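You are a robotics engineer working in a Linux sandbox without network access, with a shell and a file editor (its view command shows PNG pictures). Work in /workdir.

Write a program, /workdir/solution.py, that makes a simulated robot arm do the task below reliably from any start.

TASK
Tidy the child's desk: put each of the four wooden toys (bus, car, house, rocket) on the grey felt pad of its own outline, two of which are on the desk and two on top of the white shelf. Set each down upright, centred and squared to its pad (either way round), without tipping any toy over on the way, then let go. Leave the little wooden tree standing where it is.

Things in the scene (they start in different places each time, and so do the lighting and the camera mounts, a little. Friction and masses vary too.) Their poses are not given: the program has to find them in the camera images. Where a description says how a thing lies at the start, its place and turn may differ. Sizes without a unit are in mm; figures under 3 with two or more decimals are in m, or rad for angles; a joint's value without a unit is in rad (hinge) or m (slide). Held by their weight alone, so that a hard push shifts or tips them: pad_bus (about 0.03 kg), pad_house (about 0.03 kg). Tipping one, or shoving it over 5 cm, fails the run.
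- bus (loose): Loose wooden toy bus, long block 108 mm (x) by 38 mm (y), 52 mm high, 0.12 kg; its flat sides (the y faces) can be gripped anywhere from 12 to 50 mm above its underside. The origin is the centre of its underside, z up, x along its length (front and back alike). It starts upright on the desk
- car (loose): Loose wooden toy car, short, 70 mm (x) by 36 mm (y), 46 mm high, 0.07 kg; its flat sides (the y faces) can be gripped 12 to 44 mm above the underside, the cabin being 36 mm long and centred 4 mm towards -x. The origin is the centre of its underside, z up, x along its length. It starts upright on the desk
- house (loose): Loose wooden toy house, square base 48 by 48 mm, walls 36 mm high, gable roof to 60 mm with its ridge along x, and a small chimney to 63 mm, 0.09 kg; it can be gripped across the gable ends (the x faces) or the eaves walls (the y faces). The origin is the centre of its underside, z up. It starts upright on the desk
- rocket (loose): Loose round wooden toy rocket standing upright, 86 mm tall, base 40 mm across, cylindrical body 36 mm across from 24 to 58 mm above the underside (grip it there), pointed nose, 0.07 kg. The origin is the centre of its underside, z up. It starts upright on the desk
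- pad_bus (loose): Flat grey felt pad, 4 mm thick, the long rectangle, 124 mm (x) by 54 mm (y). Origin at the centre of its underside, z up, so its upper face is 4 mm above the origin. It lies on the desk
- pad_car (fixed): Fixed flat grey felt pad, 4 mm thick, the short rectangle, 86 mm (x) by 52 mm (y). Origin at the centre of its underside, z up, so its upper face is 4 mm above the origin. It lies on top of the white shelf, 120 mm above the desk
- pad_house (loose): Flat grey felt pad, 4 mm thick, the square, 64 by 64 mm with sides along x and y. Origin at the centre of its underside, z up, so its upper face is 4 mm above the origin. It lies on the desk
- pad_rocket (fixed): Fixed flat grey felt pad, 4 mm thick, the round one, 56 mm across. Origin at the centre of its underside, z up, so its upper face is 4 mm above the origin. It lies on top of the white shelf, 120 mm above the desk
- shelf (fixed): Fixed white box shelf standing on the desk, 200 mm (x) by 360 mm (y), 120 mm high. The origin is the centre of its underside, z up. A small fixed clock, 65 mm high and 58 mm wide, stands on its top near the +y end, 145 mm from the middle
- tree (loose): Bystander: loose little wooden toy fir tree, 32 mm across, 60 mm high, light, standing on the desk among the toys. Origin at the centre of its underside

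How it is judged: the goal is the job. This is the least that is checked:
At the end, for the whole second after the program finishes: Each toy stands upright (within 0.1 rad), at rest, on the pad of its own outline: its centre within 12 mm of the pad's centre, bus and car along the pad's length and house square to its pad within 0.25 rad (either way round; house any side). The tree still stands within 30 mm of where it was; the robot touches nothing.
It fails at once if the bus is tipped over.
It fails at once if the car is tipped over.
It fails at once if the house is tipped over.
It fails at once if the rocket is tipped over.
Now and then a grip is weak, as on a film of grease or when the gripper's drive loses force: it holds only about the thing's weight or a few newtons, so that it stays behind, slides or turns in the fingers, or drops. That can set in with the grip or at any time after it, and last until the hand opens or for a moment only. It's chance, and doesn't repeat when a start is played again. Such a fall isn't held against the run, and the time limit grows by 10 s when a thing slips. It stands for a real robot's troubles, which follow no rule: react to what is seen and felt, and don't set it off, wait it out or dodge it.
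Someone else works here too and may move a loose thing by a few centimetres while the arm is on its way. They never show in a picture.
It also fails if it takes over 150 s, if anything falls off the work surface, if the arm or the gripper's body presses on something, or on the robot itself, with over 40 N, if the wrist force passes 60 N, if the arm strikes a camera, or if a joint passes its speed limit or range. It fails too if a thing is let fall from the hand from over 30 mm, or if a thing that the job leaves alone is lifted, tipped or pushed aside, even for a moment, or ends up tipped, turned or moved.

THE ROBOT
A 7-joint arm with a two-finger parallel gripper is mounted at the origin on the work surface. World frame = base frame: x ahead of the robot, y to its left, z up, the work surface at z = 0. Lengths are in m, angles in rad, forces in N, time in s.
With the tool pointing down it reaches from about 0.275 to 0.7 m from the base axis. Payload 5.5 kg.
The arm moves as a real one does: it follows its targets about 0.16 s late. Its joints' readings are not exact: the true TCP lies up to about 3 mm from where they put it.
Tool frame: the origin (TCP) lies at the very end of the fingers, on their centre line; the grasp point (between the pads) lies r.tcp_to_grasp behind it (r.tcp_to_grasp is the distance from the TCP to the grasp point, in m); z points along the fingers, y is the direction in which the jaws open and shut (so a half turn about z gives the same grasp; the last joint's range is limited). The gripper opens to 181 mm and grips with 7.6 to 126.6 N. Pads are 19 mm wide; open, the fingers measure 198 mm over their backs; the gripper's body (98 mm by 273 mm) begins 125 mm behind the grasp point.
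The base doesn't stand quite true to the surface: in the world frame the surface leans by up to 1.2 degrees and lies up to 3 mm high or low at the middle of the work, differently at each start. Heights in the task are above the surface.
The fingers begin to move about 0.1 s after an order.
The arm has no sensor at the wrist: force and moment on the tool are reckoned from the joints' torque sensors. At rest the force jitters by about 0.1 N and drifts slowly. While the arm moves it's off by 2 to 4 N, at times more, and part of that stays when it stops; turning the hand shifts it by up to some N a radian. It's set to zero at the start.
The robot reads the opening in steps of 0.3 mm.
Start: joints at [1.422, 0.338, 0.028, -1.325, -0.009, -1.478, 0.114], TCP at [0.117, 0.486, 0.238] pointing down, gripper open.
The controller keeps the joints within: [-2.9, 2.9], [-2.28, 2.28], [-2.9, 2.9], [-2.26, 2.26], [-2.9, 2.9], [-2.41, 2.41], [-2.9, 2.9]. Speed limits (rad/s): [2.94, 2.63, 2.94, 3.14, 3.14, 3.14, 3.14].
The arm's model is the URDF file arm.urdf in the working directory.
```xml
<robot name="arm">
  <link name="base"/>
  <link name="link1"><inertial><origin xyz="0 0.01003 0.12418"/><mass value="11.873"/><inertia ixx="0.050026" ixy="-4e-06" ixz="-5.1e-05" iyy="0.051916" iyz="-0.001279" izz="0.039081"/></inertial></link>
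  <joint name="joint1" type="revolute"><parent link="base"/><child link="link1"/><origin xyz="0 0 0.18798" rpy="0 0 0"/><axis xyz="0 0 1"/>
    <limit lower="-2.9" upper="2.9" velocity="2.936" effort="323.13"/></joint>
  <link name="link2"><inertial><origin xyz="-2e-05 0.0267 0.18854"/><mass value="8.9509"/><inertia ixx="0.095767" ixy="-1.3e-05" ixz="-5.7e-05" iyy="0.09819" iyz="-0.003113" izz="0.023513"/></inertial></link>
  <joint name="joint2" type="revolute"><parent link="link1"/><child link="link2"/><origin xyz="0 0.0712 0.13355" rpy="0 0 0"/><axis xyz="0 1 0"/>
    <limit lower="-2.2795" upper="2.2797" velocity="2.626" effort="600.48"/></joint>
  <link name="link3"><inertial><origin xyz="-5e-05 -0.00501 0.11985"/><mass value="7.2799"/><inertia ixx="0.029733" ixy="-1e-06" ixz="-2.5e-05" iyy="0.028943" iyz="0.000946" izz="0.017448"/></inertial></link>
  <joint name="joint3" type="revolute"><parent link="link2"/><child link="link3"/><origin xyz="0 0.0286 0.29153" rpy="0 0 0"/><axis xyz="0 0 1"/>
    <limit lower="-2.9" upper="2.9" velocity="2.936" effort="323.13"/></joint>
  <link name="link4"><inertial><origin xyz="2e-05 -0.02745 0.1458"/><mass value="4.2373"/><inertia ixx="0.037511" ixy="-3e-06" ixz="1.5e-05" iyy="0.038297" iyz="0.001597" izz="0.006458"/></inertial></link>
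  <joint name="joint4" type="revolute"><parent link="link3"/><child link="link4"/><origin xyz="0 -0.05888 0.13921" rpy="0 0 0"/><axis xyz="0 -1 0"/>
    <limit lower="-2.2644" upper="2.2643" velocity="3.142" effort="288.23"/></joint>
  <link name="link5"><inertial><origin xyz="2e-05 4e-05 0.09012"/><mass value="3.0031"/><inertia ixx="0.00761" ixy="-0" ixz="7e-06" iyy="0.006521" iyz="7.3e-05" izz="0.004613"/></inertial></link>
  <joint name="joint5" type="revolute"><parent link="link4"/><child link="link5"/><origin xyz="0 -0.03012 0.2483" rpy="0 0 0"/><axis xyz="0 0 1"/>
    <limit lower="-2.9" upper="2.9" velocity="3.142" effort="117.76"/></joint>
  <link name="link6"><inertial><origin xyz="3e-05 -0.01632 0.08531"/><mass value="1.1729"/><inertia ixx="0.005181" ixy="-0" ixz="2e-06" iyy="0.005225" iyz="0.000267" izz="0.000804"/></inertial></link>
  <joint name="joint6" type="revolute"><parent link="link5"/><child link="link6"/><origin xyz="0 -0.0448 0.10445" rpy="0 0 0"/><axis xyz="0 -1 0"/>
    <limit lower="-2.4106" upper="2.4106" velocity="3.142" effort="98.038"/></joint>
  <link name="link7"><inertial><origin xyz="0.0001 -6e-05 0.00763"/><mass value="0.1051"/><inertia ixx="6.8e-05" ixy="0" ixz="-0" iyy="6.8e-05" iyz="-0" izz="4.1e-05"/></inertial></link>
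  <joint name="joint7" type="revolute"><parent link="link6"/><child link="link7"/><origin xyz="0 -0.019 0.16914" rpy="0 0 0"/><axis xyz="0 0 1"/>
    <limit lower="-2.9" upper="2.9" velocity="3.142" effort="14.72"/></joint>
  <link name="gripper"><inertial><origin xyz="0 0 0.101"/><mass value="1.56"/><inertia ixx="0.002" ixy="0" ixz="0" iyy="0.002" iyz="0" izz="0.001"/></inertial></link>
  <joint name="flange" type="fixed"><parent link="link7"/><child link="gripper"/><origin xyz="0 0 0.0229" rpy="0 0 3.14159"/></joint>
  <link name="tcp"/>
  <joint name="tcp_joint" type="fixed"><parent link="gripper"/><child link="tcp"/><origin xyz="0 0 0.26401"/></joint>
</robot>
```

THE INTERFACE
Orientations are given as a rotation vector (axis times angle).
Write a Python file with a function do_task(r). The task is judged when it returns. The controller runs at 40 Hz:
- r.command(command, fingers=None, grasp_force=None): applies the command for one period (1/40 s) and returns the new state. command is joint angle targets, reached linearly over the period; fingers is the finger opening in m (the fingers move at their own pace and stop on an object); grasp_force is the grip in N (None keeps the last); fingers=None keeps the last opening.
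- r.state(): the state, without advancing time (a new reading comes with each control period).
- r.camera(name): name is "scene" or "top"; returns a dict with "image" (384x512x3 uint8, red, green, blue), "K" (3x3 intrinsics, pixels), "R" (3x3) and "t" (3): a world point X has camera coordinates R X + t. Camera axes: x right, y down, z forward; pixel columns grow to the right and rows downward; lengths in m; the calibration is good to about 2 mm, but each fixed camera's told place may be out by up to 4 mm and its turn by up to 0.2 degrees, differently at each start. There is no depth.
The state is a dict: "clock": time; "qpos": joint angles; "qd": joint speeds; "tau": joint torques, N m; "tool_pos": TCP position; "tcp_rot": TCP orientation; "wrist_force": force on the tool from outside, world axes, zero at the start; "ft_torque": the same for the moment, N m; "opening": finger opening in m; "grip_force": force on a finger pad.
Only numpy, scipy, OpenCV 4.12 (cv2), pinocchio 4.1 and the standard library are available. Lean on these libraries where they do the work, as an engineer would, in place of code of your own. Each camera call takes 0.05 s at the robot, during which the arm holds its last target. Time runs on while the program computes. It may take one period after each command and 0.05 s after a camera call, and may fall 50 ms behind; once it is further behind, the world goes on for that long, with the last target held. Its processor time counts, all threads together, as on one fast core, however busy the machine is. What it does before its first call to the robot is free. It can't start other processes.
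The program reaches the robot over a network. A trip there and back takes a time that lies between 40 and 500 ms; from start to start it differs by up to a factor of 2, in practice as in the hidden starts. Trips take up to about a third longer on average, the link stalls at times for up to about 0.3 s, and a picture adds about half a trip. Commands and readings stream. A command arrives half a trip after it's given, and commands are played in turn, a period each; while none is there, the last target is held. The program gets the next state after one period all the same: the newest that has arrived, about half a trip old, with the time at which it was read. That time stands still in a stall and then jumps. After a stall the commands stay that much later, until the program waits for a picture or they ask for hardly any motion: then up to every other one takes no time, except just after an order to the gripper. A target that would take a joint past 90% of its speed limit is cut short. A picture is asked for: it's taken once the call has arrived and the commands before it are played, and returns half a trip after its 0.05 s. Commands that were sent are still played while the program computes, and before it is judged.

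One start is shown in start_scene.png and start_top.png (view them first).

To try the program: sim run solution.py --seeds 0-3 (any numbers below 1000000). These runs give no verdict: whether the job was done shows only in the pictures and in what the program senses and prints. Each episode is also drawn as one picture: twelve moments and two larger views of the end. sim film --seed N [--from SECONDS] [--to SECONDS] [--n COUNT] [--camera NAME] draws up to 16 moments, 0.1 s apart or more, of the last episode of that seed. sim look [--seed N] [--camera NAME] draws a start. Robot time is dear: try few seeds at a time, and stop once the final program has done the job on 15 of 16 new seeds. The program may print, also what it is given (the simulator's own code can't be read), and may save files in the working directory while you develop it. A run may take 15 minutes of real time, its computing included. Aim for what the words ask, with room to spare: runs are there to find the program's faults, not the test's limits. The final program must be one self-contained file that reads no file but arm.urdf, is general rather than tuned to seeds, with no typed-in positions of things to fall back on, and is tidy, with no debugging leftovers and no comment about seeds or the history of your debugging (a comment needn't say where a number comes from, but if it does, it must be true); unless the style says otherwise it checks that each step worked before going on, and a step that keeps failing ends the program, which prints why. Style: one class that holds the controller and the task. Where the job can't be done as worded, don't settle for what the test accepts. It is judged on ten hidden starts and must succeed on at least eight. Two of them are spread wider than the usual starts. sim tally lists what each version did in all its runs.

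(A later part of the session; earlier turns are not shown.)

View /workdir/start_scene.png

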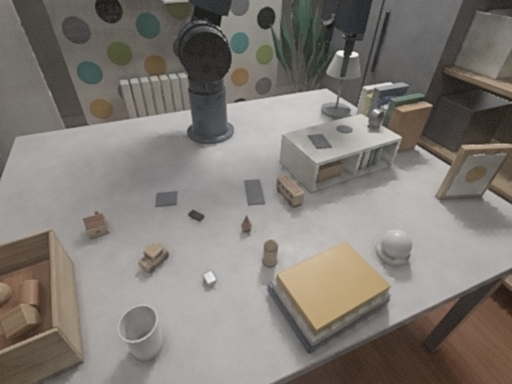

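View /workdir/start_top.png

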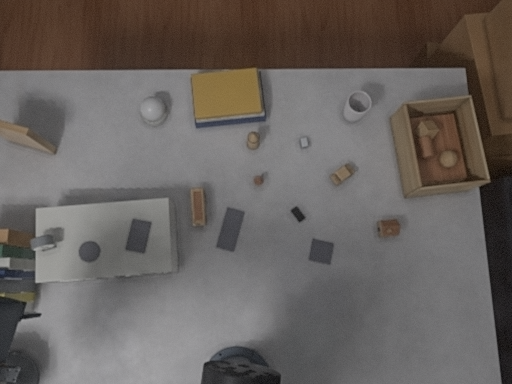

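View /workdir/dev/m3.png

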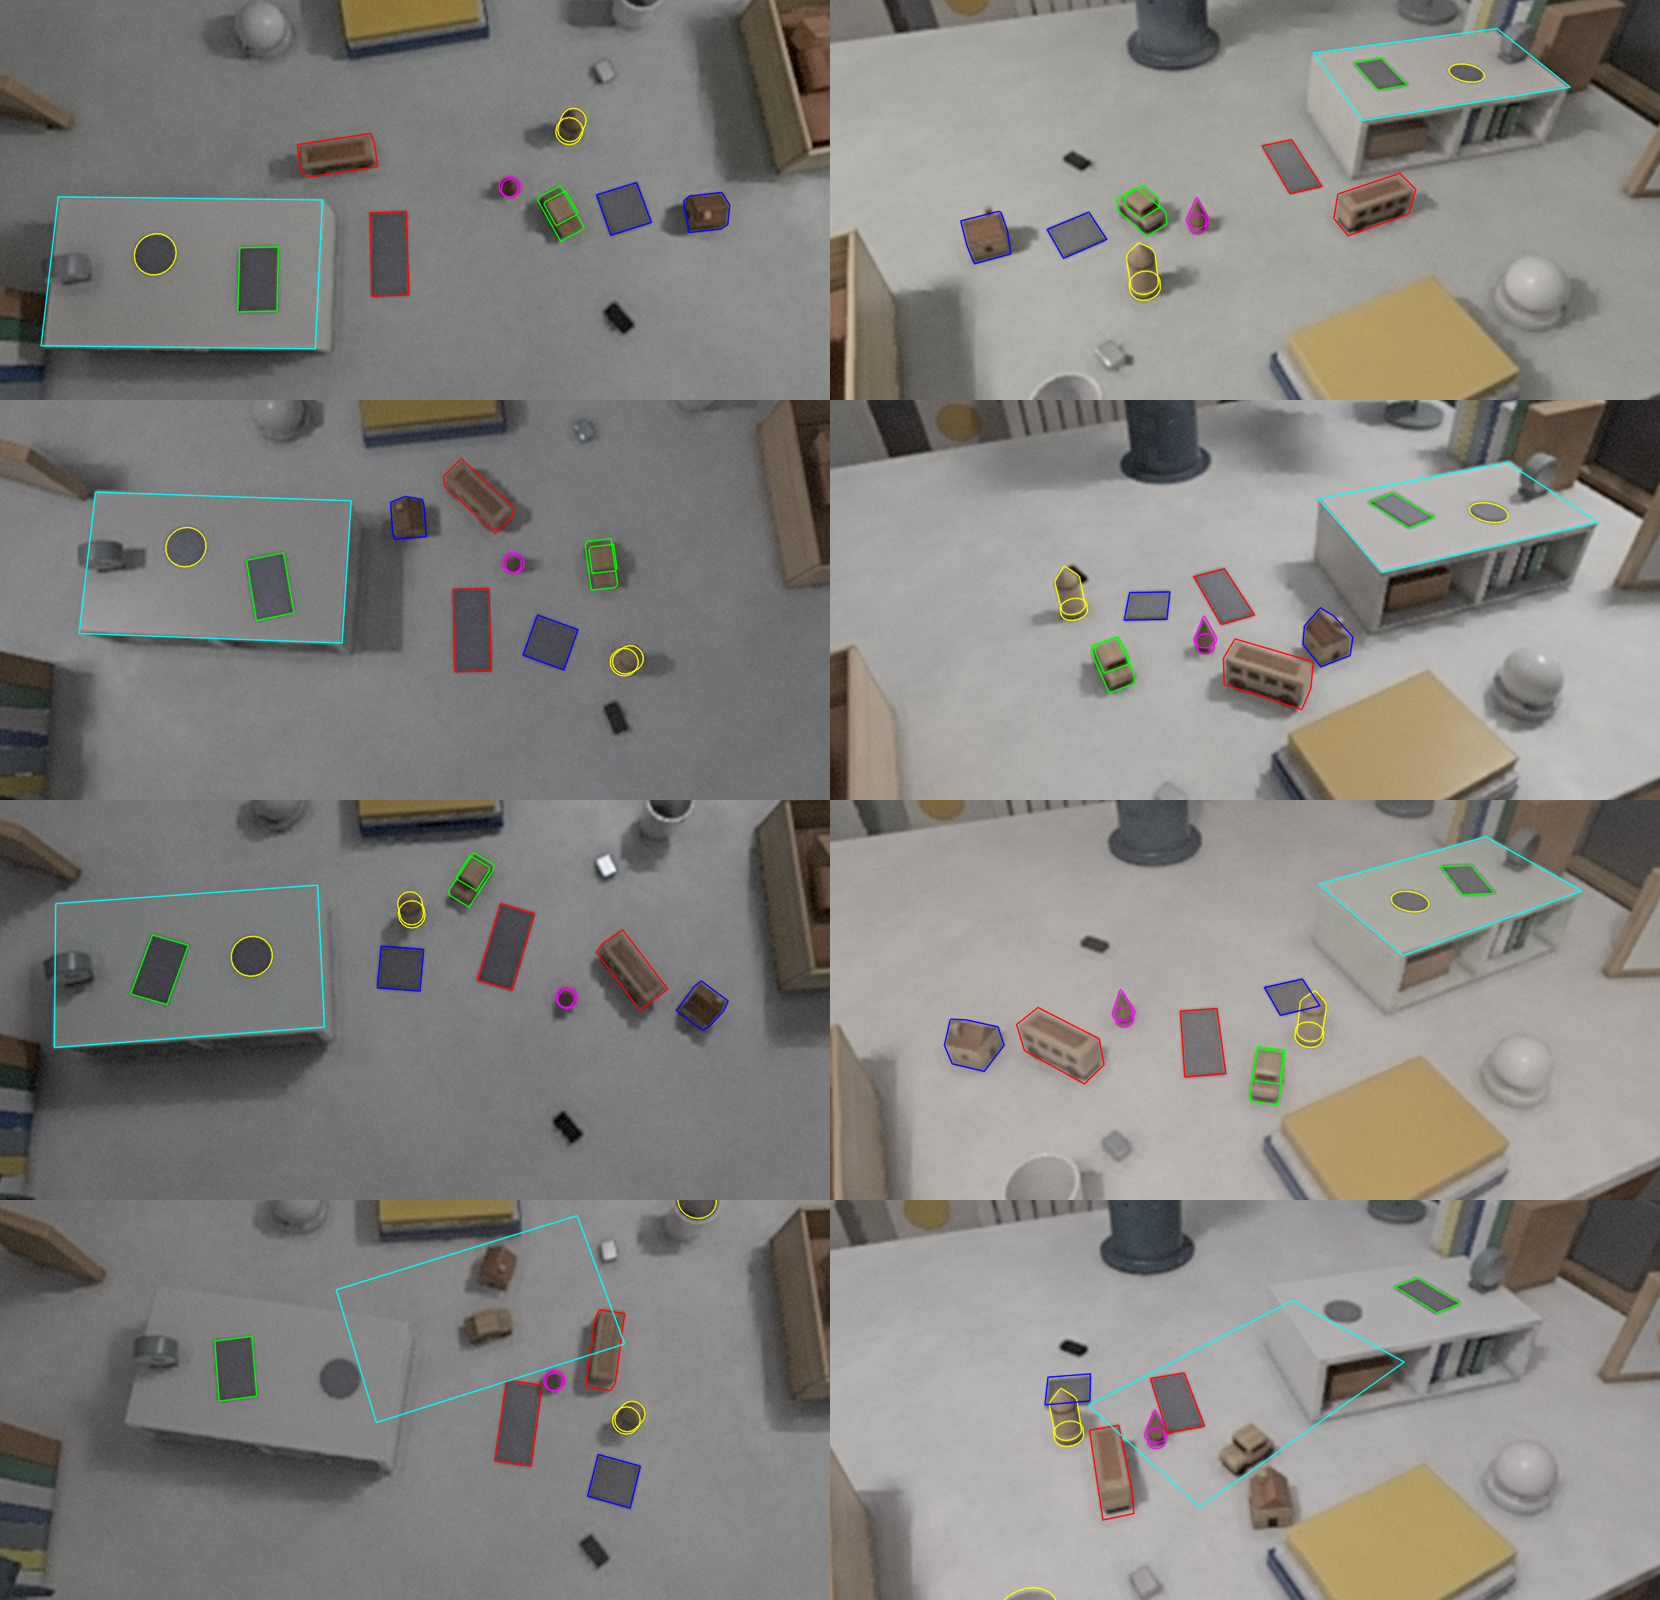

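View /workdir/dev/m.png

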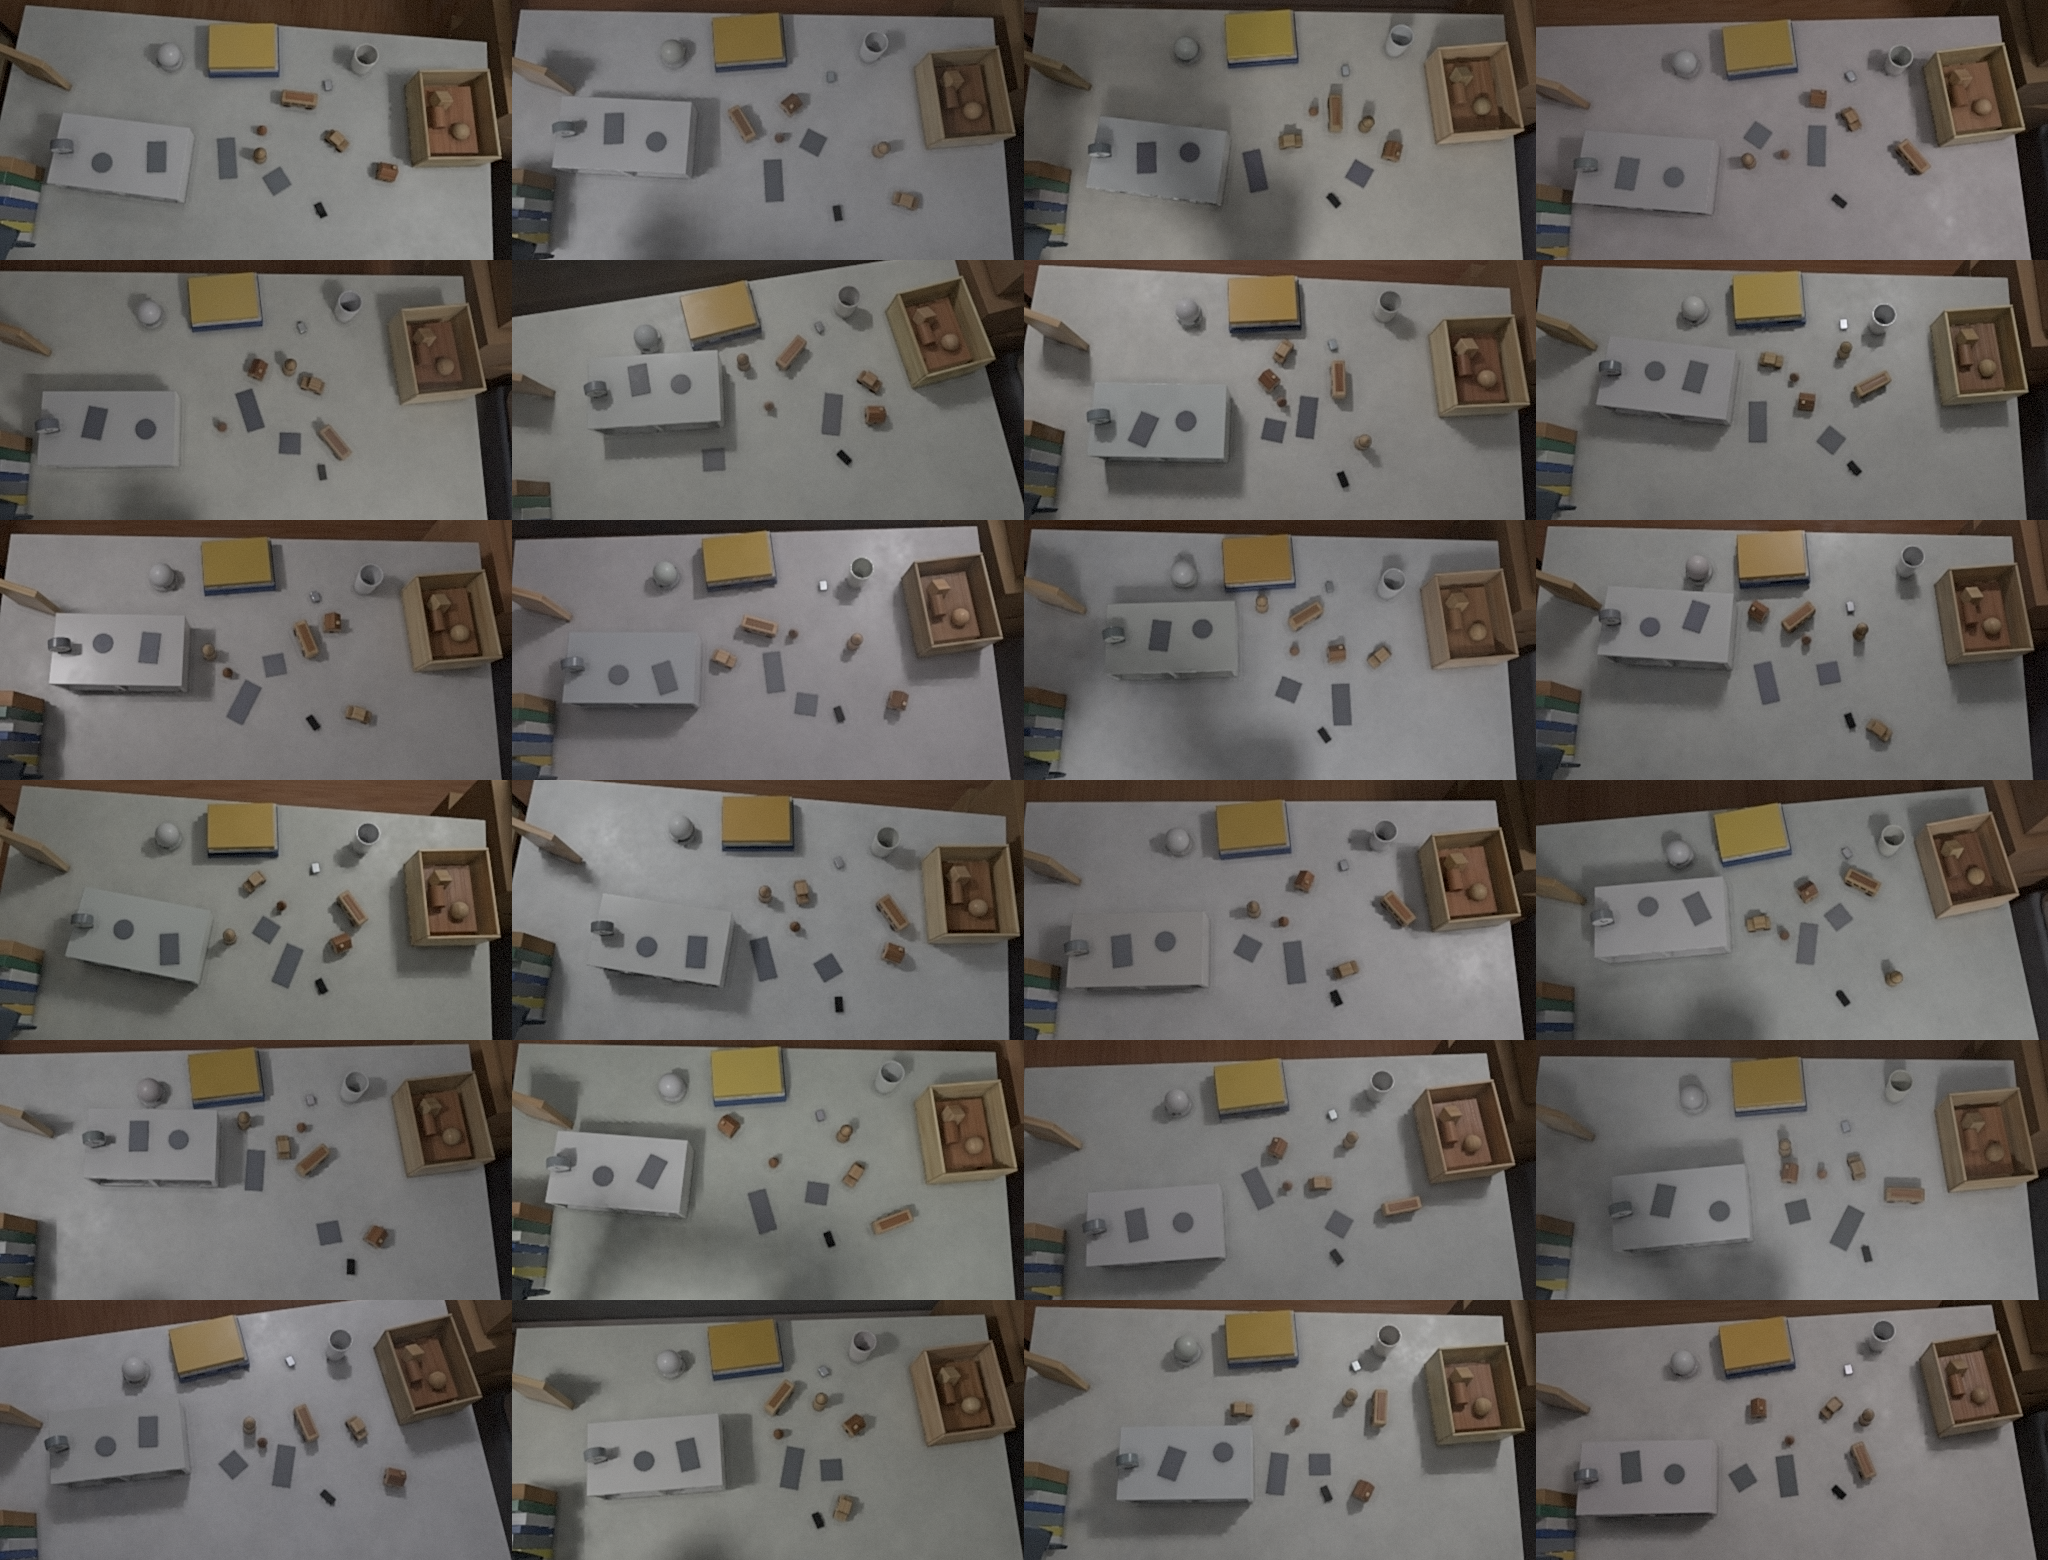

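```bash
cd /workdir; python3 - <<'E'
s=open('solution.py').read()
def rep(a,b):
    global s
    assert s.count(a)==1,(s.count(a),a); s=s.replace(a,b)
rep("from scipy.ndimage import map_coordinates","from scipy.ndimage import gaussian_filter1d, map_coordinates, maximum_filter1d")
rep("rectangle(.108, .038), .002","rectangle(.108, .038), .004")
rep("rectangle(.070, .036), .002","rectangle(.070, .036), .004")
rep("""        field = np.dstack([cv2.Sobel""","""        usable *= np.hypot(x, y) < WORK_RADII[1]
        field = np.dstack([cv2.Sobel""")
rep("""        sightings = []
        for name in PADS:
            score, T = self.search_pad(name, [top], np.array([np.mean(WORK_RADII), 0]), 1.3)
""","""        for name in PADS:
            if name == "rocket":
                score, T = self.search_pad(name, [top], self.pads["car"][:2, 3], .6)
            else:
                score, T = self.search_pad(name, [top], np.array([np.mean(WORK_RADII), 0]), 1.3)
""")
a=s.index("            self.pads[name] = T = self.fit_pad(name, [top], T)"); b=s.index("        self.wood = {name: self.settle_toy(name, self.views, T, self.wood)[1]")
s=s[:a]+"""            self.pads[name] = self.fit_pad(name, [top], T)
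        self.calibrate(self.pad_sightings())
        self.find_shelf()
        self.find_toys()
        sightings = self.pad_sightings()
        for name, T in self.wood.items():
            fits = [self.settle_toy(name, [view], T, self.wood) for view in self.views]
            if min(score for score, _ in fits) > GOOD_TOY_SCORE:
                sightings.append([T[:3, 3] + [0, 0, .025] for _, T in fits])
        self.calibrate(sightings)
        self.pads = {name: self.fit_pad(name, self.views, T) for name, T in self.pads.items()}
"""+s[b:]
rep("""        top, scene = self.views
""","""        top = self.views[0]
""")
rep("""    def first_survey(self):""","""    def pad_sightings(self):
        top, scene = self.views
        sightings = []
        for name, T in self.pads.items():
            size = 2 * np.linalg.norm(PADS[name].outline[0]) + .06
            score, other = self.search_pad(name, [scene], T[:2, 3], size)
            if score > MIN_PAD_SCORE:
                sightings.append([self.fit_pad(name, [top], T)[:3, 3],
                                  self.fit_pad(name, [scene], other)[:3, 3]])
        if len(sightings) < 2:
            raise RuntimeError("the two cameras do not agree on the pads")
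        return sightings

    def first_survey(self):""")
rep("MIN_TOY_SCORE, MIN_PAD_SCORE = .55, .45","MIN_TOY_SCORE, GOOD_TOY_SCORE, MIN_PAD_SCORE = .55, .72, .5")
rep("MIN_TOY_SCORE + .15","GOOD_TOY_SCORE")
rep('''    def unknown(self, name, view, others):
        """Pixels that say nothing about a toy: the arm, furniture and the other toys."""
        mask = np.zeros(view.wood.shape, np.uint8)
''','''    def behind_shelf(self, view, T):
        sides = footprint(self.shelf, SHELF)
        n, eye = normals(sides), -view.t @ view.R
        edge = (n * sides).sum(1)
        facing = n @ eye[:2] > edge
        return self.level_of(T) < SHELF_HEIGHT / 2 and all((n @ T[:2, 3] < edge)[facing])

    def unknown(self, name, view, at, others):
        """Pixels that say nothing about a toy at a pose: arm, furniture, the other toys."""
        mask = np.zeros(view.wood.shape, np.uint8)
        if self.behind_shelf(view, at):
            paint(mask, project(view.P @ self.shelf, prism(SHELF, 0, SHELF_HEIGHT)))
''')
rep("self.unknown(name, view, others), 0,","self.unknown(name, view, guesses[0], others), 0,")
rep("""            v, u = np.nonzero((cv2.dilate(near, disc(6)) > 0) & ~self.unknown(name, view, others))
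""","""            unknown = self.unknown(name, view, moved(0 * spread), others)
            v, u = np.nonzero((cv2.dilate(near, disc(6)) > 0) & ~unknown)
""")
rep("""        known = self.unknown(None, top, self.wood) & ~top.furniture
        known = known.astype(np.uint8)
""","""        known = np.zeros(top.wood.shape, np.uint8)
        for name, T in self.wood.items():
            paint(known, np.vstack(self.outlines(name, top, T)))
""")
rep("(cv2.dilate(known, disc(2)) == 0)","(cv2.dilate(known, disc(3)) == 0)")
rep("""    def track_toy(self, name):""","""    def in_sight(self, name):
        \"\"\"Whether enough of a toy's known place is open to the last picture to tell.\"\"\"
        view, T = self.views[-1], self.wood[name]
        mask = np.zeros(view.wood.shape, np.uint8)
        paint(mask, np.vstack(self.outlines(name, view, T)))
        return mask.any() and self.unknown(name, view, T, self.wood)[mask > 0].mean() < .5

    def track_toy(self, name):""")
rep("""say whether it is in sight.\"\"\"
        old = self.wood""","""say whether it was found.\"\"\"
        old = self.wood""")
rep("""MAX_JOINT_SPEED = 1.9
""","""MAX_JOINT_SPEED = 1.7
SHOULDER_HEIGHT, WRIST_TO_TIP, ARM_SPAN = .3215, .456, .775    # span with the elbow just bent
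FREE_SPEED, CARRY_SPEED, NEAR_SPEED, TOUCH_SPEED = .6, .25, .08, .012
TOUCH_FORCE = 3.5
""")
rep("""MAX_TRIES = 5
""","""MAX_TRIES = 5
HEADROOM = .025              # above whatever the hand passes over
CLUTTER_HEIGHT = .085        # allowed everywhere for things that have no model
""")
rep("""        self.held = None
""","""        self.held = None              # name, width and pose in the hand of the gripped toy
""")
rep("""        self.target = self.park = self.coordinates(self.hand())
""","""        self.park = self.hand()
        self.target = self.coordinates(self.park)
        self.opening = float(self.state["opening"])
""")
a=s.index("    def coordinates(self, T):")
s=s[:a]+'''    def coordinates(self, T):
        """Radius, bearing, height, twist and pitch of a hand pose with level jaws."""
        bearing = np.arctan2(T[1, 3], T[0, 3])
        _, pitch, yaw = pin.rpy.matrixToRpy(T[:3, :3])
        return np.array([np.hypot(T[0, 3], T[1, 3]), bearing, T[2, 3],
                         wrap(yaw - bearing, 2 * np.pi), pitch])

    def hand_at(self, coordinates):
        radius, bearing, z, twist, pitch = coordinates
        return pose(yaw=bearing) @ pose([radius, 0, z], twist, pitch, np.pi)

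    def joints_for(self, coordinates, q):
        """Inverse kinematics with joint 3 held; at full stretch the hand leans outwards."""
        T, facing = self.hand_at(coordinates), pose(yaw=coordinates[1])[:3, :3]
        wrist = T[:3, 3] - WRIST_TO_TIP * T[:3, 2] - [0, 0, SHOULDER_HEIGHT]
        excess = .004 * np.logaddexp(0, (np.linalg.norm(wrist) - ARM_SPAN) / .004)
        goal = pin.SE3(pin.exp3(-facing[:, 1] * excess / (.8 * WRIST_TO_TIP)) @ T[:3, :3], T[:3, 3])
        free, q = [0, 1, 3, 4, 5, 6], q.copy()
        for _ in range(25):
            J = pin.computeFrameJacobian(self.model, self.data, q, self.tcp, pin.LOCAL)
            now = pin.updateFramePlacement(self.model, self.data, self.tcp)
            error = pin.log6(now.actInv(goal)).vector
            if np.abs(error).max() < 1e-5:
                return q if np.all(np.abs(q) < self.model.upperPositionLimit - .05) else None
            change = np.linalg.solve(J[:, free], error)
            q[free] += change / max(1, np.abs(change).max() / .3)
        return None

    def step(self):
        self.state = self.robot.command(self.q, fingers=self.opening, grasp_force=GRIP_FORCE)

    def move(self, waypoints, speed, stop=None):
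        """Follow a rounded path through waypoints; say whether stop() ended it early."""
        path = [self.target]
        for end in waypoints:
            start, change = path[-1], end - path[-1]
            length = np.linalg.norm(change[:3] * [1, (start[0] + end[0]) / 2, 1])
            duration = max(length, .2 * abs(change[3]), .4 * abs(change[4])) / speed
            path += list(np.linspace(start, end, int(duration / DT) + 2)[1:])
        path = np.pad(path, ((10, 10), (0, 0)), mode="edge")
        path = gaussian_filter1d(path, 4, axis=0, mode="nearest", radius=10)
        joints = [self.q]
        for point in path[1:]:
            joints.append(self.joints_for(point, joints[-1]))
            if joints[-1] is None:
                raise RuntimeError("the way leads out of the arm's reach")
        slow = np.maximum(np.abs(np.diff(joints, axis=0)).max(1) / (MAX_JOINT_SPEED * DT), 1)
        times = np.r_[0, np.cumsum(gaussian_filter1d(maximum_filter1d(slow, 9), 2))]
        ticks = np.arange(1, np.ceil(times[-1]) + 1)
        rows = np.transpose([np.interp(ticks, times, column) for column in np.c_[path, joints].T])
        for row in rows:
            self.target, self.q = row[:5], row[5:]
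            self.step()
            if stop and stop():
                return True
        return False

    def settle(self):
        """Wait until the arm has caught up with its target."""
        for _ in range(40):
            self.step()
            behind = np.linalg.norm(self.state["tool_pos"] - self.hand_at(self.target)[:3, 3])
            if behind < .0012 and np.abs(self.state["qd"]).max() < .03:
                return

    def rise(self, height, speed=NEAR_SPEED, stop=None):
        return self.move([self.target + [0, 0, height, 0, 0]], speed, stop)

    def set_fingers(self, opening):
        """Move the fingers gently, and wait until they stand still."""
        now = self.state["opening"]
        for self.opening in np.linspace(now, opening, int(abs(opening - now) / (.07 * DT)) + 2):
            self.step()
        readings = []
        while len(readings) < 8 or (np.ptp(readings[-5:]) > .0004 and len(readings) < 60):
            before = self.state["clock"]
            self.step()
            if self.state["clock"] > before:
                readings.append(self.state["opening"])

    # ============================================================== planning
    def obstacles(self, ignore=None):
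        """(footprint, top height) of the things that the hand must keep clear of."""
        solids = [transform(self.shelf, prism(SHELF, 0, SHELF_HEIGHT)),
                  transform(self.shelf, prism(CLOCK, 0, SHELF_HEIGHT + CLOCK_HEIGHT))]
        solids += [transform(T, np.vstack(WOOD[name].parts))
                   for name, T in self.wood.items() if name != ignore]
        return [(hull(points[:, :2]), points[:, 2].max()) for points in solids]

    def travel(self, T):
        """Go up, across and down to a hand pose, as low as the things on the way allow."""
        goal, name = self.coordinates(T), self.held and self.held.name
        width, hang = self.opening / 2 + .015, 0.0
        if self.held:
            load = transform(self.held.pose, np.vstack(WOOD[name].parts))
            width, hang = np.linalg.norm(load[:, :2], axis=1).max(), load[:, 2].max()
        way = np.array([self.hand_at(c)[:2, 3] for c in np.linspace(self.target, goal, 40)])
        height = max(self.target[2], goal[2])
        if np.linalg.norm(way[-1] - way[0]) > .02 or abs(goal[3] - self.target[3]) > .3:
            height = max(height, self.desk_height(way.T).max() + CLUTTER_HEIGHT + hang)
            for outline, top in self.obstacles(name):
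                distance = outside(outline, way).min()
                if distance < width + .02:
                    height = max(height, top + hang + HEADROOM)
                elif distance < np.linalg.norm(BODY[0]) + .02:
                    height = max(height, top - BODY_ABOVE_TIP + HEADROOM)
        up, over = self.target.copy(), goal.copy()
        up[2] = over[2] = height
        if self.held:
            self.move([up, over, goal], CARRY_SPEED, stop=self.dropped)
        else:
            self.move([up, over, goal], FREE_SPEED)
        self.settle()

    def room(self, T, opening, obstacles):
        """How well the open hand fits in at a pose: its least clearance, less a clutter cost."""
        finger = rim(rectangle(FINGER_WIDTH, FINGER_THICKNESS), .005)[0]
        tips = np.vstack([finger + [0, side * (opening + FINGER_THICKNESS) / 2, 0] for side in (-1, 1)])
        body = rim(BODY, .015)[0] - [0, 0, BODY_ABOVE_TIP]
        points = transform(T, np.vstack([tips, body]))
        clearance = .02
        for outline, top in obstacles:
            low = points[points[:, 2] < top + .008]
            if len(low):
                clearance = min(clearance, outside(outline, low[:, :2]).min())
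        P, clutter = self.clutter
        marks = map_coordinates(clutter, project(P, transform(T, tips)).T[::-1], order=1).max()
        return clearance - .012 * marks

    def plan_grasp(self, name):
        """The grasp with the most room: (merit, hand pose, width, opening)."""
        toy, obstacles, plans = WOOD[name], self.obstacles(name), []
        for (yaw, width, penalty), spare, shift in itertools.product(
                toy.grips, (.013, .010, .007), toy.shifts):
            T = self.wood[name] @ pose(yaw=yaw) @ pose([shift, 0, toy.tip], roll=np.pi)
            if abs(self.coordinates(T)[3]) > np.pi / 2:
                T = T @ pose(yaw=np.pi)
            opening = width + 2 * spare
            merit = min(self.room(T, opening, obstacles), spare + .004) + .2 * spare
            merit -= penalty + .25 * abs(shift) + .0005 * abs(self.coordinates(T)[3])
            plans.append((merit, T, width, opening))
        return max(plans, key=lambda plan: plan[0])

    def plan_placing(self, name, in_hand, width):
        """The hand pose that stands a held toy on its pad with the most room: (merit, pose)."""
        pad, obstacles, plans = self.pads[name], self.obstacles(name), []
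        for turn in np.arange(0, 2 * np.pi - 1e-6, WOOD[name].period):
            toy = pad @ pose([0, 0, PAD_HEIGHT / 2], turn)
            T = toy @ np.linalg.inv(in_hand)
            twist = self.coordinates(T)[3]
            if abs(twist) < MAX_TWIST:
                merit = self.room(T, width + 2 * RELEASE_GAP, obstacles)
                plans.append((merit - .002 * abs(twist - self.target[3]), T))
        return max(plans, key=lambda plan: plan[0])

    def pad_is_free(self, name):
        base = hull(transform(self.pads[name], np.vstack(WOOD[name].parts))[:, :2])
        return all(gap(base, outline) > .002 or top < self.pads[name][2, 3]
                   for outline, top in self.obstacles(name))

    # ============================================================== picking and placing
    def dropped(self):
        return self.state["opening"] < self.held.width - .008

    def approach(self, name):
        """Hover over a toy until a fresh picture shows that the plan holds; return the plan."""
        for _ in range(MAX_TRIES):
            merit, T, width, self.opening = self.plan_grasp(name)
            if merit < MIN_MERIT:
                raise RuntimeError(f"there is no room for the fingers beside the {name}")
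            self.travel(pose([0, 0, self.standoff(name, T)]) @ T)
            self.look("scene")
            before = dict(self.wood)
            near = [n for n in before if np.linalg.norm(before[n][:2, 3] - T[:2, 3]) < .2]
            lost = [n for n in near if self.in_sight(n) and not self.track_toy(n)]
            if name in lost:
                return None
            _, again, _, _ = self.plan_grasp(name)
            if np.abs(again - T).max() < .002:
                return T, width
            print(f"things have moved near the {name}")
        return None

    def standoff(self, name, T):
        """How far above a grasp the fingertips are clear of the toy."""
        return transform(self.wood[name], np.vstack(WOOD[name].parts))[:, 2].max() + .02 - T[2, 3]

    def pick(self, name):
        """Grip and lift a toy; say whether it sits well in the hand."""
        plan = self.approach(name)
        if plan is None:
            print(f"the {name} is not where it was")
            return False
        T, width = plan
        standoff, opening = self.standoff(name, T), self.opening
        self.move([self.coordinates(T)], NEAR_SPEED)
        self.settle()
        self.set_fingers(width - .012)
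        if abs(self.state["opening"] - width) > .005:
            print(f"the fingers closed to {self.state['opening']:.3f} m on the {name}")
            self.set_fingers(opening)
            self.rise(standoff)
            return False
        in_hand = np.linalg.inv(T) @ self.wood[name]
        in_hand[1, 3] = 0.0           # closing centres the toy between the jaws
        self.held = SimpleNamespace(name=name, width=self.state["opening"], pose=in_hand)
        self.opening = 0.0
        if self.rise(standoff, stop=self.dropped):
            self.set_fingers(opening)
            self.rise(T[2, 3] + standoff - self.target[2])
        elif self.check_grip():
            return True
        elif not self.dropped():
            self.set_down(pose(self.wood[name][:3, 3] - (T @ self.held.pose)[:3, 3]) @ T)
        print(f"the {name} slipped on being lifted")
        self.held = None
        return False

    def check_grip(self):
        """See whether the toy is still as it was gripped, and note how it sits if not."""
        self.settle()
        self.look("scene")
        if self.dropped():
            return False
        hand, held = self.hand(), self.held
        pivot = pose([0, 0, -self.robot.tcp_to_grasp])

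        def seat(x):
            return pivot @ pose(pitch=x[3]) @ pose(x[:3]) @ np.linalg.inv(pivot) @ held.pose

        fits = []
        for slide in (0, .012, .024):
            start = np.array([0, 0, slide, 0])
            score, x = self.fit_toy(held.name, self.views, lambda x: hand @ seat(start + x),
                                    [.001, .002, .01, .2], self.wood)
            fits.append((score, start + x))
            if score > GOOD_TOY_SCORE and abs(x[2]) < .005:
                break
        score, (_, _, slide, pitch) = max(fits, key=lambda fit: fit[0])
        if score < MIN_TOY_SCORE or (slide < .007 and abs(pitch) < .15):
            return True
        held.pose = seat([0, 0, max(slide, 0), pitch * (abs(pitch) > .15)])
        return False

    def place(self, name):
        """Carry the held toy to its pad and stand it there."""
        for _ in range(MAX_TRIES):
            _, T = self.plan_placing(name, self.held.pose, self.held.width)
            self.travel(pose([0, 0, HOVER]) @ T)
            pad = self.pads[name]
            firm = self.check_grip()
            if self.dropped():
                print(f"the {name} fell from the hand")
                self.held = None
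                return
            if PADS[name].level == 0:
                self.track_pad(name)
            if firm and self.pads[name] is pad:
                break
            print(f"the {name} has slipped" if not firm else f"the {name}'s pad has moved")
        self.set_down(T)

    def set_down(self, T):
        """Lower the held toy until it touches, about at a hand pose, let go and withdraw."""
        name, width = self.held.name, self.held.width
        self.move([self.coordinates(pose([0, 0, .008]) @ T)], NEAR_SPEED)
        self.settle()
        forces = [self.state["wrist_force"][2]] * 16

        def touched():
            forces.append(self.state["wrist_force"][2])
            return forces[-1] - np.median(forces[-16:]) > TOUCH_FORCE

        self.rise(-.016, TOUCH_SPEED, stop=touched)
        self.wood[name] = self.hand() @ self.held.pose
        self.held = None
        self.set_fingers(width + 2 * RELEASE_GAP)
        self.rise(.012, NEAR_SPEED / 2)
        self.rise(self.standoff(name, self.hand_at(self.target)), 2 * NEAR_SPEED)

    # ============================================================== the task
    def is_placed(self, name, strict):
        slack = 1 if strict else 1.6
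        return self.same_place(name, self.wood[name], self.pads[name],
                               slack * PLACE_TOLERANCE, slack * TURN_TOLERANCE)

    def choose(self, names):
        """The first toy in the usual order that has room at both ends, or else the best."""
        def merit(name):
            grasp, T, width, _ = self.plan_grasp(name)
            placing, _ = self.plan_placing(name, np.linalg.inv(T) @ self.wood[name], width)
            return min(grasp, placing, .008)

        free = [name for name in names if self.pad_is_free(name)]
        if not free:
            raise RuntimeError(f"something stands on the {names[0]}'s pad")
        return max(free, key=merit)

    def run(self):
        self.first_survey()
        tries, looks = dict.fromkeys(TOYS, 0), 0
        while True:
            missing = [name for name in TOYS if name not in self.wood]
            todo = [name for name in TOYS
                    if name in self.wood and not self.is_placed(name, tries[name] < 3)]
            if missing and looks < 2:
                looks += 1
            elif todo:
                name = self.choose(todo)
                tries[name] += 1
                if tries[name] > MAX_TRIES:
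                    raise RuntimeError(f"the {name} is not on its pad after {MAX_TRIES} tries")
                if self.state["clock"] > TIME_LIMIT - TRIP_TIME:
                    raise RuntimeError(f"there is no time left for the {name}")
                if self.pick(name):
                    self.place(name)
                self.travel(self.park)
            elif missing:
                raise RuntimeError(f"the {missing[0]} is not to be seen standing anywhere")
            else:
                return
            self.survey()


def do_task(r):
    try:
        DeskTidier(r).run()
        print("all four toys stand on their pads")
    except RuntimeError as reason:
        print(f"stopped: {reason}")
'''
rep("HEADROOM = .025 ","RELEASE_GAP, HOVER = .008, .035\nMIN_MERIT = -.012\nHEADROOM = .025 ")
rep("period=np.pi, tip=.022,","period=np.pi, tip=.022, shifts=(0, -.012, .012, -.024, .024),")
rep("period=np.pi, tip=.016,","period=np.pi, tip=.016, shifts=(0, -.008, .008),")
rep("tip=.017,","tip=.017, shifts=(0,),")
rep("tip=.030,","tip=.030, shifts=(0,),")
open('solution.py','w').write(s)
E
cat > dev/mk.py <<'E'
# builds dev/traced.py = solution.py + logging
s=open('solution.py').read()
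s+='''

import pickle, time as _t
np.set_printoptions(precision=1,suppress=True,linewidth=200)
_LOG=dict(steps=[],pics=[],ev=[])
def _wrap(n,after):
    f=getattr(DeskTidier,n)
    def g(self,*a,**k):
        out=f(self,*a,**k); after(self,out,*a,**k); return out
    setattr(DeskTidier,n,g)
def _p(self,*a): _LOG['ev'].append((self.state['clock'],a)); print('%.1f'%self.state['clock'],*a)
_wrap('step',lambda s,o:_LOG['steps'].append((s.hand_at(s.target)[:3,3],s.opening,s.state,s.held and s.held.name)))
_wrap('develop',lambda s,o,n,shot:_LOG['pics'].append((n,shot,s.state,{k:v.copy() for k,v in s.wood.items()},{k:v.copy() for k,v in s.pads.items()},s.shelf,o.P)))
_rel={}
def _found(s,fits):
    txt=''
    for n,(sc,T) in fits.items():
        txt+=' %s %.2f'%(n,sc)
        if n in s.pads and np.linalg.norm((T-s.pads[n])[:2,3])<.03:
            txt+='[%.1fmm %.2f]'%(1000*np.linalg.norm((T-s.pads[n])[:2,3]),0 if n=='rocket' else wrap(yaw_of(T)-yaw_of(s.pads[n]),WOOD[n].period))
        if n in _rel: txt+=' hand-err %s'%((_rel[n][:3,:3].T@(T-s.pads[n])[:3,3])[:2]*1000); del _rel[n]
    _p(s,'survey',txt)
_wrap('find_toys',_found)
def _fit(s,o,name,views,moved,spread,others):
    if len(spread)==4: _p(s,'  inhand',name,'%.2f'%o[0],o[1][:3]*1000,'%.2f'%o[1][3],'open %.1f F %.1f'%(s.state['opening']*1000,s.state['grip_force']))
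_wrap('fit_toy',_fit)
def _rise(s,o,h,speed=0,stop=None):
    if speed==TOUCH_SPEED:
        _rel[s.held.name]=s.hand(); _p(s,'  touch',o,'dz %.1f'%(1000*((s.hand()@s.held.pose)[2,3]-s.pads[s.held.name][2,3]-.002)))
_wrap('rise',_rise)
_wrap('approach',lambda s,o,n:_p(s,'pick',n,'merit %.1f open %.0f'%(s.plan_grasp(n)[0]*1000,s.opening*1000)))
_do=do_task
def do_task(r):
    try: _do(r)
    finally:
        c=_LOG['pics'][0][1]; pickle.dump(_LOG,open('dev/runs/r_%d.pkl'%_t.time_ns(),'wb'))
'''
open('dev/traced.py','w').write(s)
E
mkdir -p dev/runs; export OMP_NUM_THREADS=1 OPENBLAS_NUM_THREADS=1; python3 dev/off.py 15 5 12 && cat > dev/dry.py <<'E'
import sys; sys.path[:0]=['.','dev']
import numpy as np, solution as S, off, time
class F(off.Fake):
    q=np.array([1.422,0.338,0.028,-1.325,-0.009,-1.478,0.114]); t=0; op=.18; vmax=0
    def state(s): return dict(qpos=s.q,qd=np.zeros(7),opening=s.op,clock=s.t,tool_pos=getattr(s,'p',0),wrist_force=np.zeros(3))
    def command(s,q,fingers,grasp_force):
        s.vmax=max(s.vmax,abs(q-s.q).max()*40); s.q=q; s.t+=.025; s.p=T.hand_at(T.target)[:3,3]; s.op=fingers; return s.state()
for k in range(16):
    f=F(f'dev/data/s{k}.pkl'); T=S.DeskTidier(f); T.first_survey(); out=[]; t0=time.process_time()
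    first=T.choose(list(S.TOYS))
    for n in S.TOYS:
        m,G,w,T.opening=T.plan_grasp(n); T.travel(G); ih=np.linalg.inv(G)@T.wood[n]
        T.held=S.SimpleNamespace(name=n,width=-1,pose=ih); m2,P=T.plan_placing(n,ih,w); T.travel(P); T.held=None; T.wood[n]=P@ih; T.travel(T.park)
        out.append('%s %.0f/%.0f/%.0f'%(n,m*1000,T.opening*1000,m2*1000))
    print(k,first,out,'t %.0f vmax %.2f cpu %.1f'%(f.t,f.vmax,time.process_time()-t0))
E
python3 dev/dry.py
```

```text
15 cpu 1.29 0.32 pads [0.93, 0.93, 0.96, 0.98, 0.85, 0.73, 0.93, 0.97, 0.84, 0.74, 0.93, 0.96] {'bus': 0.86, 'car': 0.84, 'house': 0.87, 'rocket': 0.84, 'tree': 0.82} plane [-0.9  4.9 12.2]
    view diff [1.4 0.2] [ 0.3 -0.2] [-0.1  0.9] [0.3 0.3] [-0.6 -0.2] r [628. 619. 710. 548. 558. 482. 459. 593. 526.]
5 cpu 1.22 0.30 pads [0.96, 0.95, 0.97, 0.98, 0.95, 0.73, 0.92, 0.95, 0.94, 0.74, 0.93, 0.95] {'bus': 0.85, 'car': 0.84, 'house': 0.89, 'rocket': 0.84, 'tree': 0.82} plane [-0.6 -6.5 17.4]
    view diff [ 2.1 -0.5] [ 1.2 -0.7] [-0.9 -0.4] [-0.7 -0.2] [-0.9  0.6] r [477. 554. 611. 613. 568. 608. 523. 612. 527.]
12 cpu 1.34 0.39 pads [0.96, 0.93, 0.96, 0.98, 0.93, 0.92, 0.94, 0.96, 0.93, 0.92, 0.94, 0.96] {'bus': 0.88, 'car': 0.87, 'house': 0.9, 'rocket': 0.88, 'tree': 0.83} plane [ -0.9  14.7 -10.6]
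    view diff [ 1.5 -0.1] [-0.1 -0. ] [1.1 0.3] [ 0.7 -0.5] [-0.6  0.5] r [610. 517. 612. 645. 541. 452. 560. 474. 590.]
Traceback (most recent call last):
  File "/workdir/dev/dry.py", line 12, in <module>
    m,G,w,T.opening=T.plan_grasp(n); T.travel(G); ih=np.linalg.inv(G)@T.wood[n]
                                     ~~~~~~~~^^^
  File "/workdir/solution.py", line 705, in travel
    self.move([up, over, goal], FREE_SPEED)
    ~~~~~~~~~^^^^^^^^^^^^^^^^^^^^^^^^^^^^^^
  File "/workdir/solution.py", line 639, in move
    raise RuntimeError("the way leads out of the arm's reach")
RuntimeError: the way leads out of the arm's reach
```

```bash
cd /workdir; wc -l solution.py; cat > /tmp/d.py <<'E'
import sys; sys.path[:0]=['.','dev']
import numpy as np, solution as S, off
np.set_printoptions(precision=3)
T=S.DeskTidier(off.Fake('dev/data/s0.pkl')); print(T.target,T.q); q=T.joints_for(T.target,T.q); print(q)
for z in (.24,.16,.02):
  q=T.q
  for r in np.arange(.5,.8,.02):
    q=T.joints_for(np.array([r,1.3,z,0,0]),q); print(z,round(r,2),q)
    if q is None: break
E
python3 /tmp/d.py
```

```text
923 solution.py
[ 0.5    1.336  0.239 -0.    -0.001] [ 1.422  0.338  0.028 -1.325 -0.009 -1.478  0.114]
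None
0.24 0.5 None
0.16 0.5 None
0.02 0.5 None
```

```bash
cd /workdir; python3 - <<'E'
s=open('solution.py').read()
a="""            J = pin.computeFrameJacobian(self.model, self.data, q, self.tcp, pin.LOCAL)
            now = pin.updateFramePlacement(self.model, self.data, self.tcp)
            error = pin.log6(now.actInv(goal)).vector
"""
b="""            pin.framesForwardKinematics(self.model, self.data, q)
            error = pin.log6(self.data.oMf[self.tcp].actInv(goal)).vector
"""
s=s.replace(a,b).replace("            change = np.linalg.solve(J","            J = pin.computeFrameJacobian(self.model, self.data, q, self.tcp, pin.LOCAL)\n            change = np.linalg.solve(J")
open('solution.py','w').write(s)
E
export OMP_NUM_THREADS=1 OPENBLAS_NUM_THREADS=1; python3 /tmp/d.py | tail -32;  python3 dev/dry.py; grep -c "def " solution.py; grep "def " solution.py | sort | uniq -d
```

```text
0.16 0.5 [ 1.386  0.374  0.028 -1.5   -0.011 -1.267  0.116]
0.16 0.52 [ 1.383  0.419  0.028 -1.433 -0.012 -1.29   0.112]
0.16 0.54 [ 1.38   0.465  0.028 -1.362 -0.013 -1.315  0.109]
0.16 0.56 [ 1.378  0.512  0.028 -1.288 -0.014 -1.343  0.105]
0.16 0.58 [ 1.375  0.56   0.028 -1.208 -0.015 -1.374  0.102]
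0.16 0.6 [ 1.373  0.61   0.028 -1.124 -0.016 -1.408  0.099]
0.16 0.62 [ 1.372  0.663  0.028 -1.032 -0.017 -1.447  0.096]
0.16 0.64 [ 1.37   0.719  0.028 -0.932 -0.018 -1.491  0.093]
0.16 0.66 [ 1.369  0.78   0.028 -0.82  -0.02  -1.542  0.09 ]
0.16 0.68 [ 1.369  0.848  0.028 -0.69  -0.021 -1.603  0.087]
0.16 0.7 [ 1.369  0.93   0.028 -0.53  -0.023 -1.681  0.083]
0.16 0.72 [ 1.369  1.008  0.028 -0.372 -0.025 -1.749  0.079]
0.16 0.74 [ 1.369  1.     0.028 -0.393 -0.029 -1.691  0.079]
0.16 0.76 [ 1.369  0.979  0.028 -0.441 -0.032 -1.612  0.08 ]
0.16 0.78 [ 1.368  0.96   0.028 -0.489 -0.036 -1.532  0.081]
0.16 0.8 [ 1.368  0.943  0.028 -0.536 -0.04  -1.451  0.083]
0.02 0.5 [ 1.386  0.525  0.028 -1.709 -0.018 -0.908  0.122]
0.02 0.52 [ 1.383  0.562  0.028 -1.642 -0.019 -0.938  0.118]
0.02 0.54 [ 1.38   0.6    0.028 -1.572 -0.019 -0.97   0.114]
0.02 0.56 [ 1.377  0.639  0.028 -1.5   -0.02  -1.003  0.11 ]
0.02 0.58 [ 1.374  0.679  0.028 -1.424 -0.02  -1.038  0.107]
0.02 0.6 [ 1.372  0.721  0.028 -1.345 -0.021 -1.076  0.103]
0.02 0.62 [ 1.37   0.764  0.028 -1.262 -0.022 -1.116  0.1  ]
0.02 0.64 [ 1.369  0.809  0.028 -1.173 -0.022 -1.16   0.097]
0.02 0.66 [ 1.367  0.857  0.028 -1.078 -0.023 -1.207  0.093]
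0.02 0.68 [ 1.366  0.909  0.028 -0.974 -0.023 -1.259  0.09 ]
0.02 0.7 [ 1.365  0.966  0.028 -0.859 -0.024 -1.317  0.087]
0.02 0.72 [ 1.364  1.03   0.028 -0.726 -0.024 -1.386  0.083]
0.02 0.74 [ 1.364  1.108  0.028 -0.564 -0.025 -1.47   0.08 ]
0.02 0.76 [ 1.365  1.192  0.028 -0.385 -0.027 -1.556  0.076]
0.02 0.78 [ 1.365  1.184  0.028 -0.406 -0.03  -1.497  0.076]
0.02 0.8 [ 1.365  1.159  0.028 -0.465 -0.034 -1.409  0.078]
0 bus ['bus 20/64/19', 'house 19/74/20', 'car 19/62/19', 'rocket 20/62/20'] t 30 vmax 1.70 cpu 0.2
1 bus ['bus 19/64/18', 'house 19/74/20', 'car 19/62/18', 'rocket 20/62/20'] t 32 vmax 1.70 cpu 0.2
2 bus ['bus 19/64/18', 'house 17/74/19', 'car 19/62/18', 'rocket 19/62/20'] t 31 vmax 1.70 cpu 0.2
3 bus ['bus 16/64/16', 'house 19/74/19', 'car 18/62/19', 'rocket 19/62/20'] t 31 vmax 1.70 cpu 0.2
4 bus ['bus 19/64/17', 'house 17/74/19', 'car 19/62/18', 'rocket 20/62/20'] t 28 vmax 1.41 cpu 0.2
5 bus ['bus 19/64/18', 'house 19/74/20', 'car 19/62/19', 'rocket 19/62/20'] t 27 vmax 1.52 cpu 0.2
6 bus ['bus 19/64/20', 'house 20/74/19', 'car 19/62/17', 'rocket 20/62/20'] t 29 vmax 1.69 cpu 0.2
7 bus ['bus 19/64/20', 'house 17/74/19', 'car 19/62/18', 'rocket 19/62/20'] t 29 vmax 1.46 cpu 0.2
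8 bus ['bus 19/64/17', 'house 18/74/20', 'car 19/62/17', 'rocket 19/62/20'] t 30 vmax 1.70 cpu 0.2
9 bus ['bus 19/64/18', 'house 19/74/18', 'car 19/62/19', 'rocket 20/62/20'] t 29 vmax 1.70 cpu 0.2
10 bus ['bus 16/58/18', 'house 19/74/19', 'car 19/62/19', 'rocket 20/62/20'] t 30 vmax 1.70 cpu 0.2
11 bus ['bus 19/64/18', 'house 19/74/20', 'car 18/62/19', 'rocket 19/62/20'] t 30 vmax 1.70 cpu 0.2
12 bus ['bus 19/64/17', 'house 18/74/20', 'car 18/62/17', 'rocket 19/62/20'] t 28 vmax 1.49 cpu 0.2
13 bus ['bus 19/64/18', 'house 19/74/20', 'car 19/62/19', 'rocket 19/62/20'] t 28 vmax 1.47 cpu 0.2
14 bus ['bus 19/64/18', 'house 20/74/20', 'car 19/62/19', 'rocket 20/62/20'] t 28 vmax 1.57 cpu 0.1
15 bus ['bus 17/64/20', 'house 17/74/19', 'car 19/62/18', 'rocket 20/62/20'] t 28 vmax 1.70 cpu 0.2
84
        def moved(x):
```

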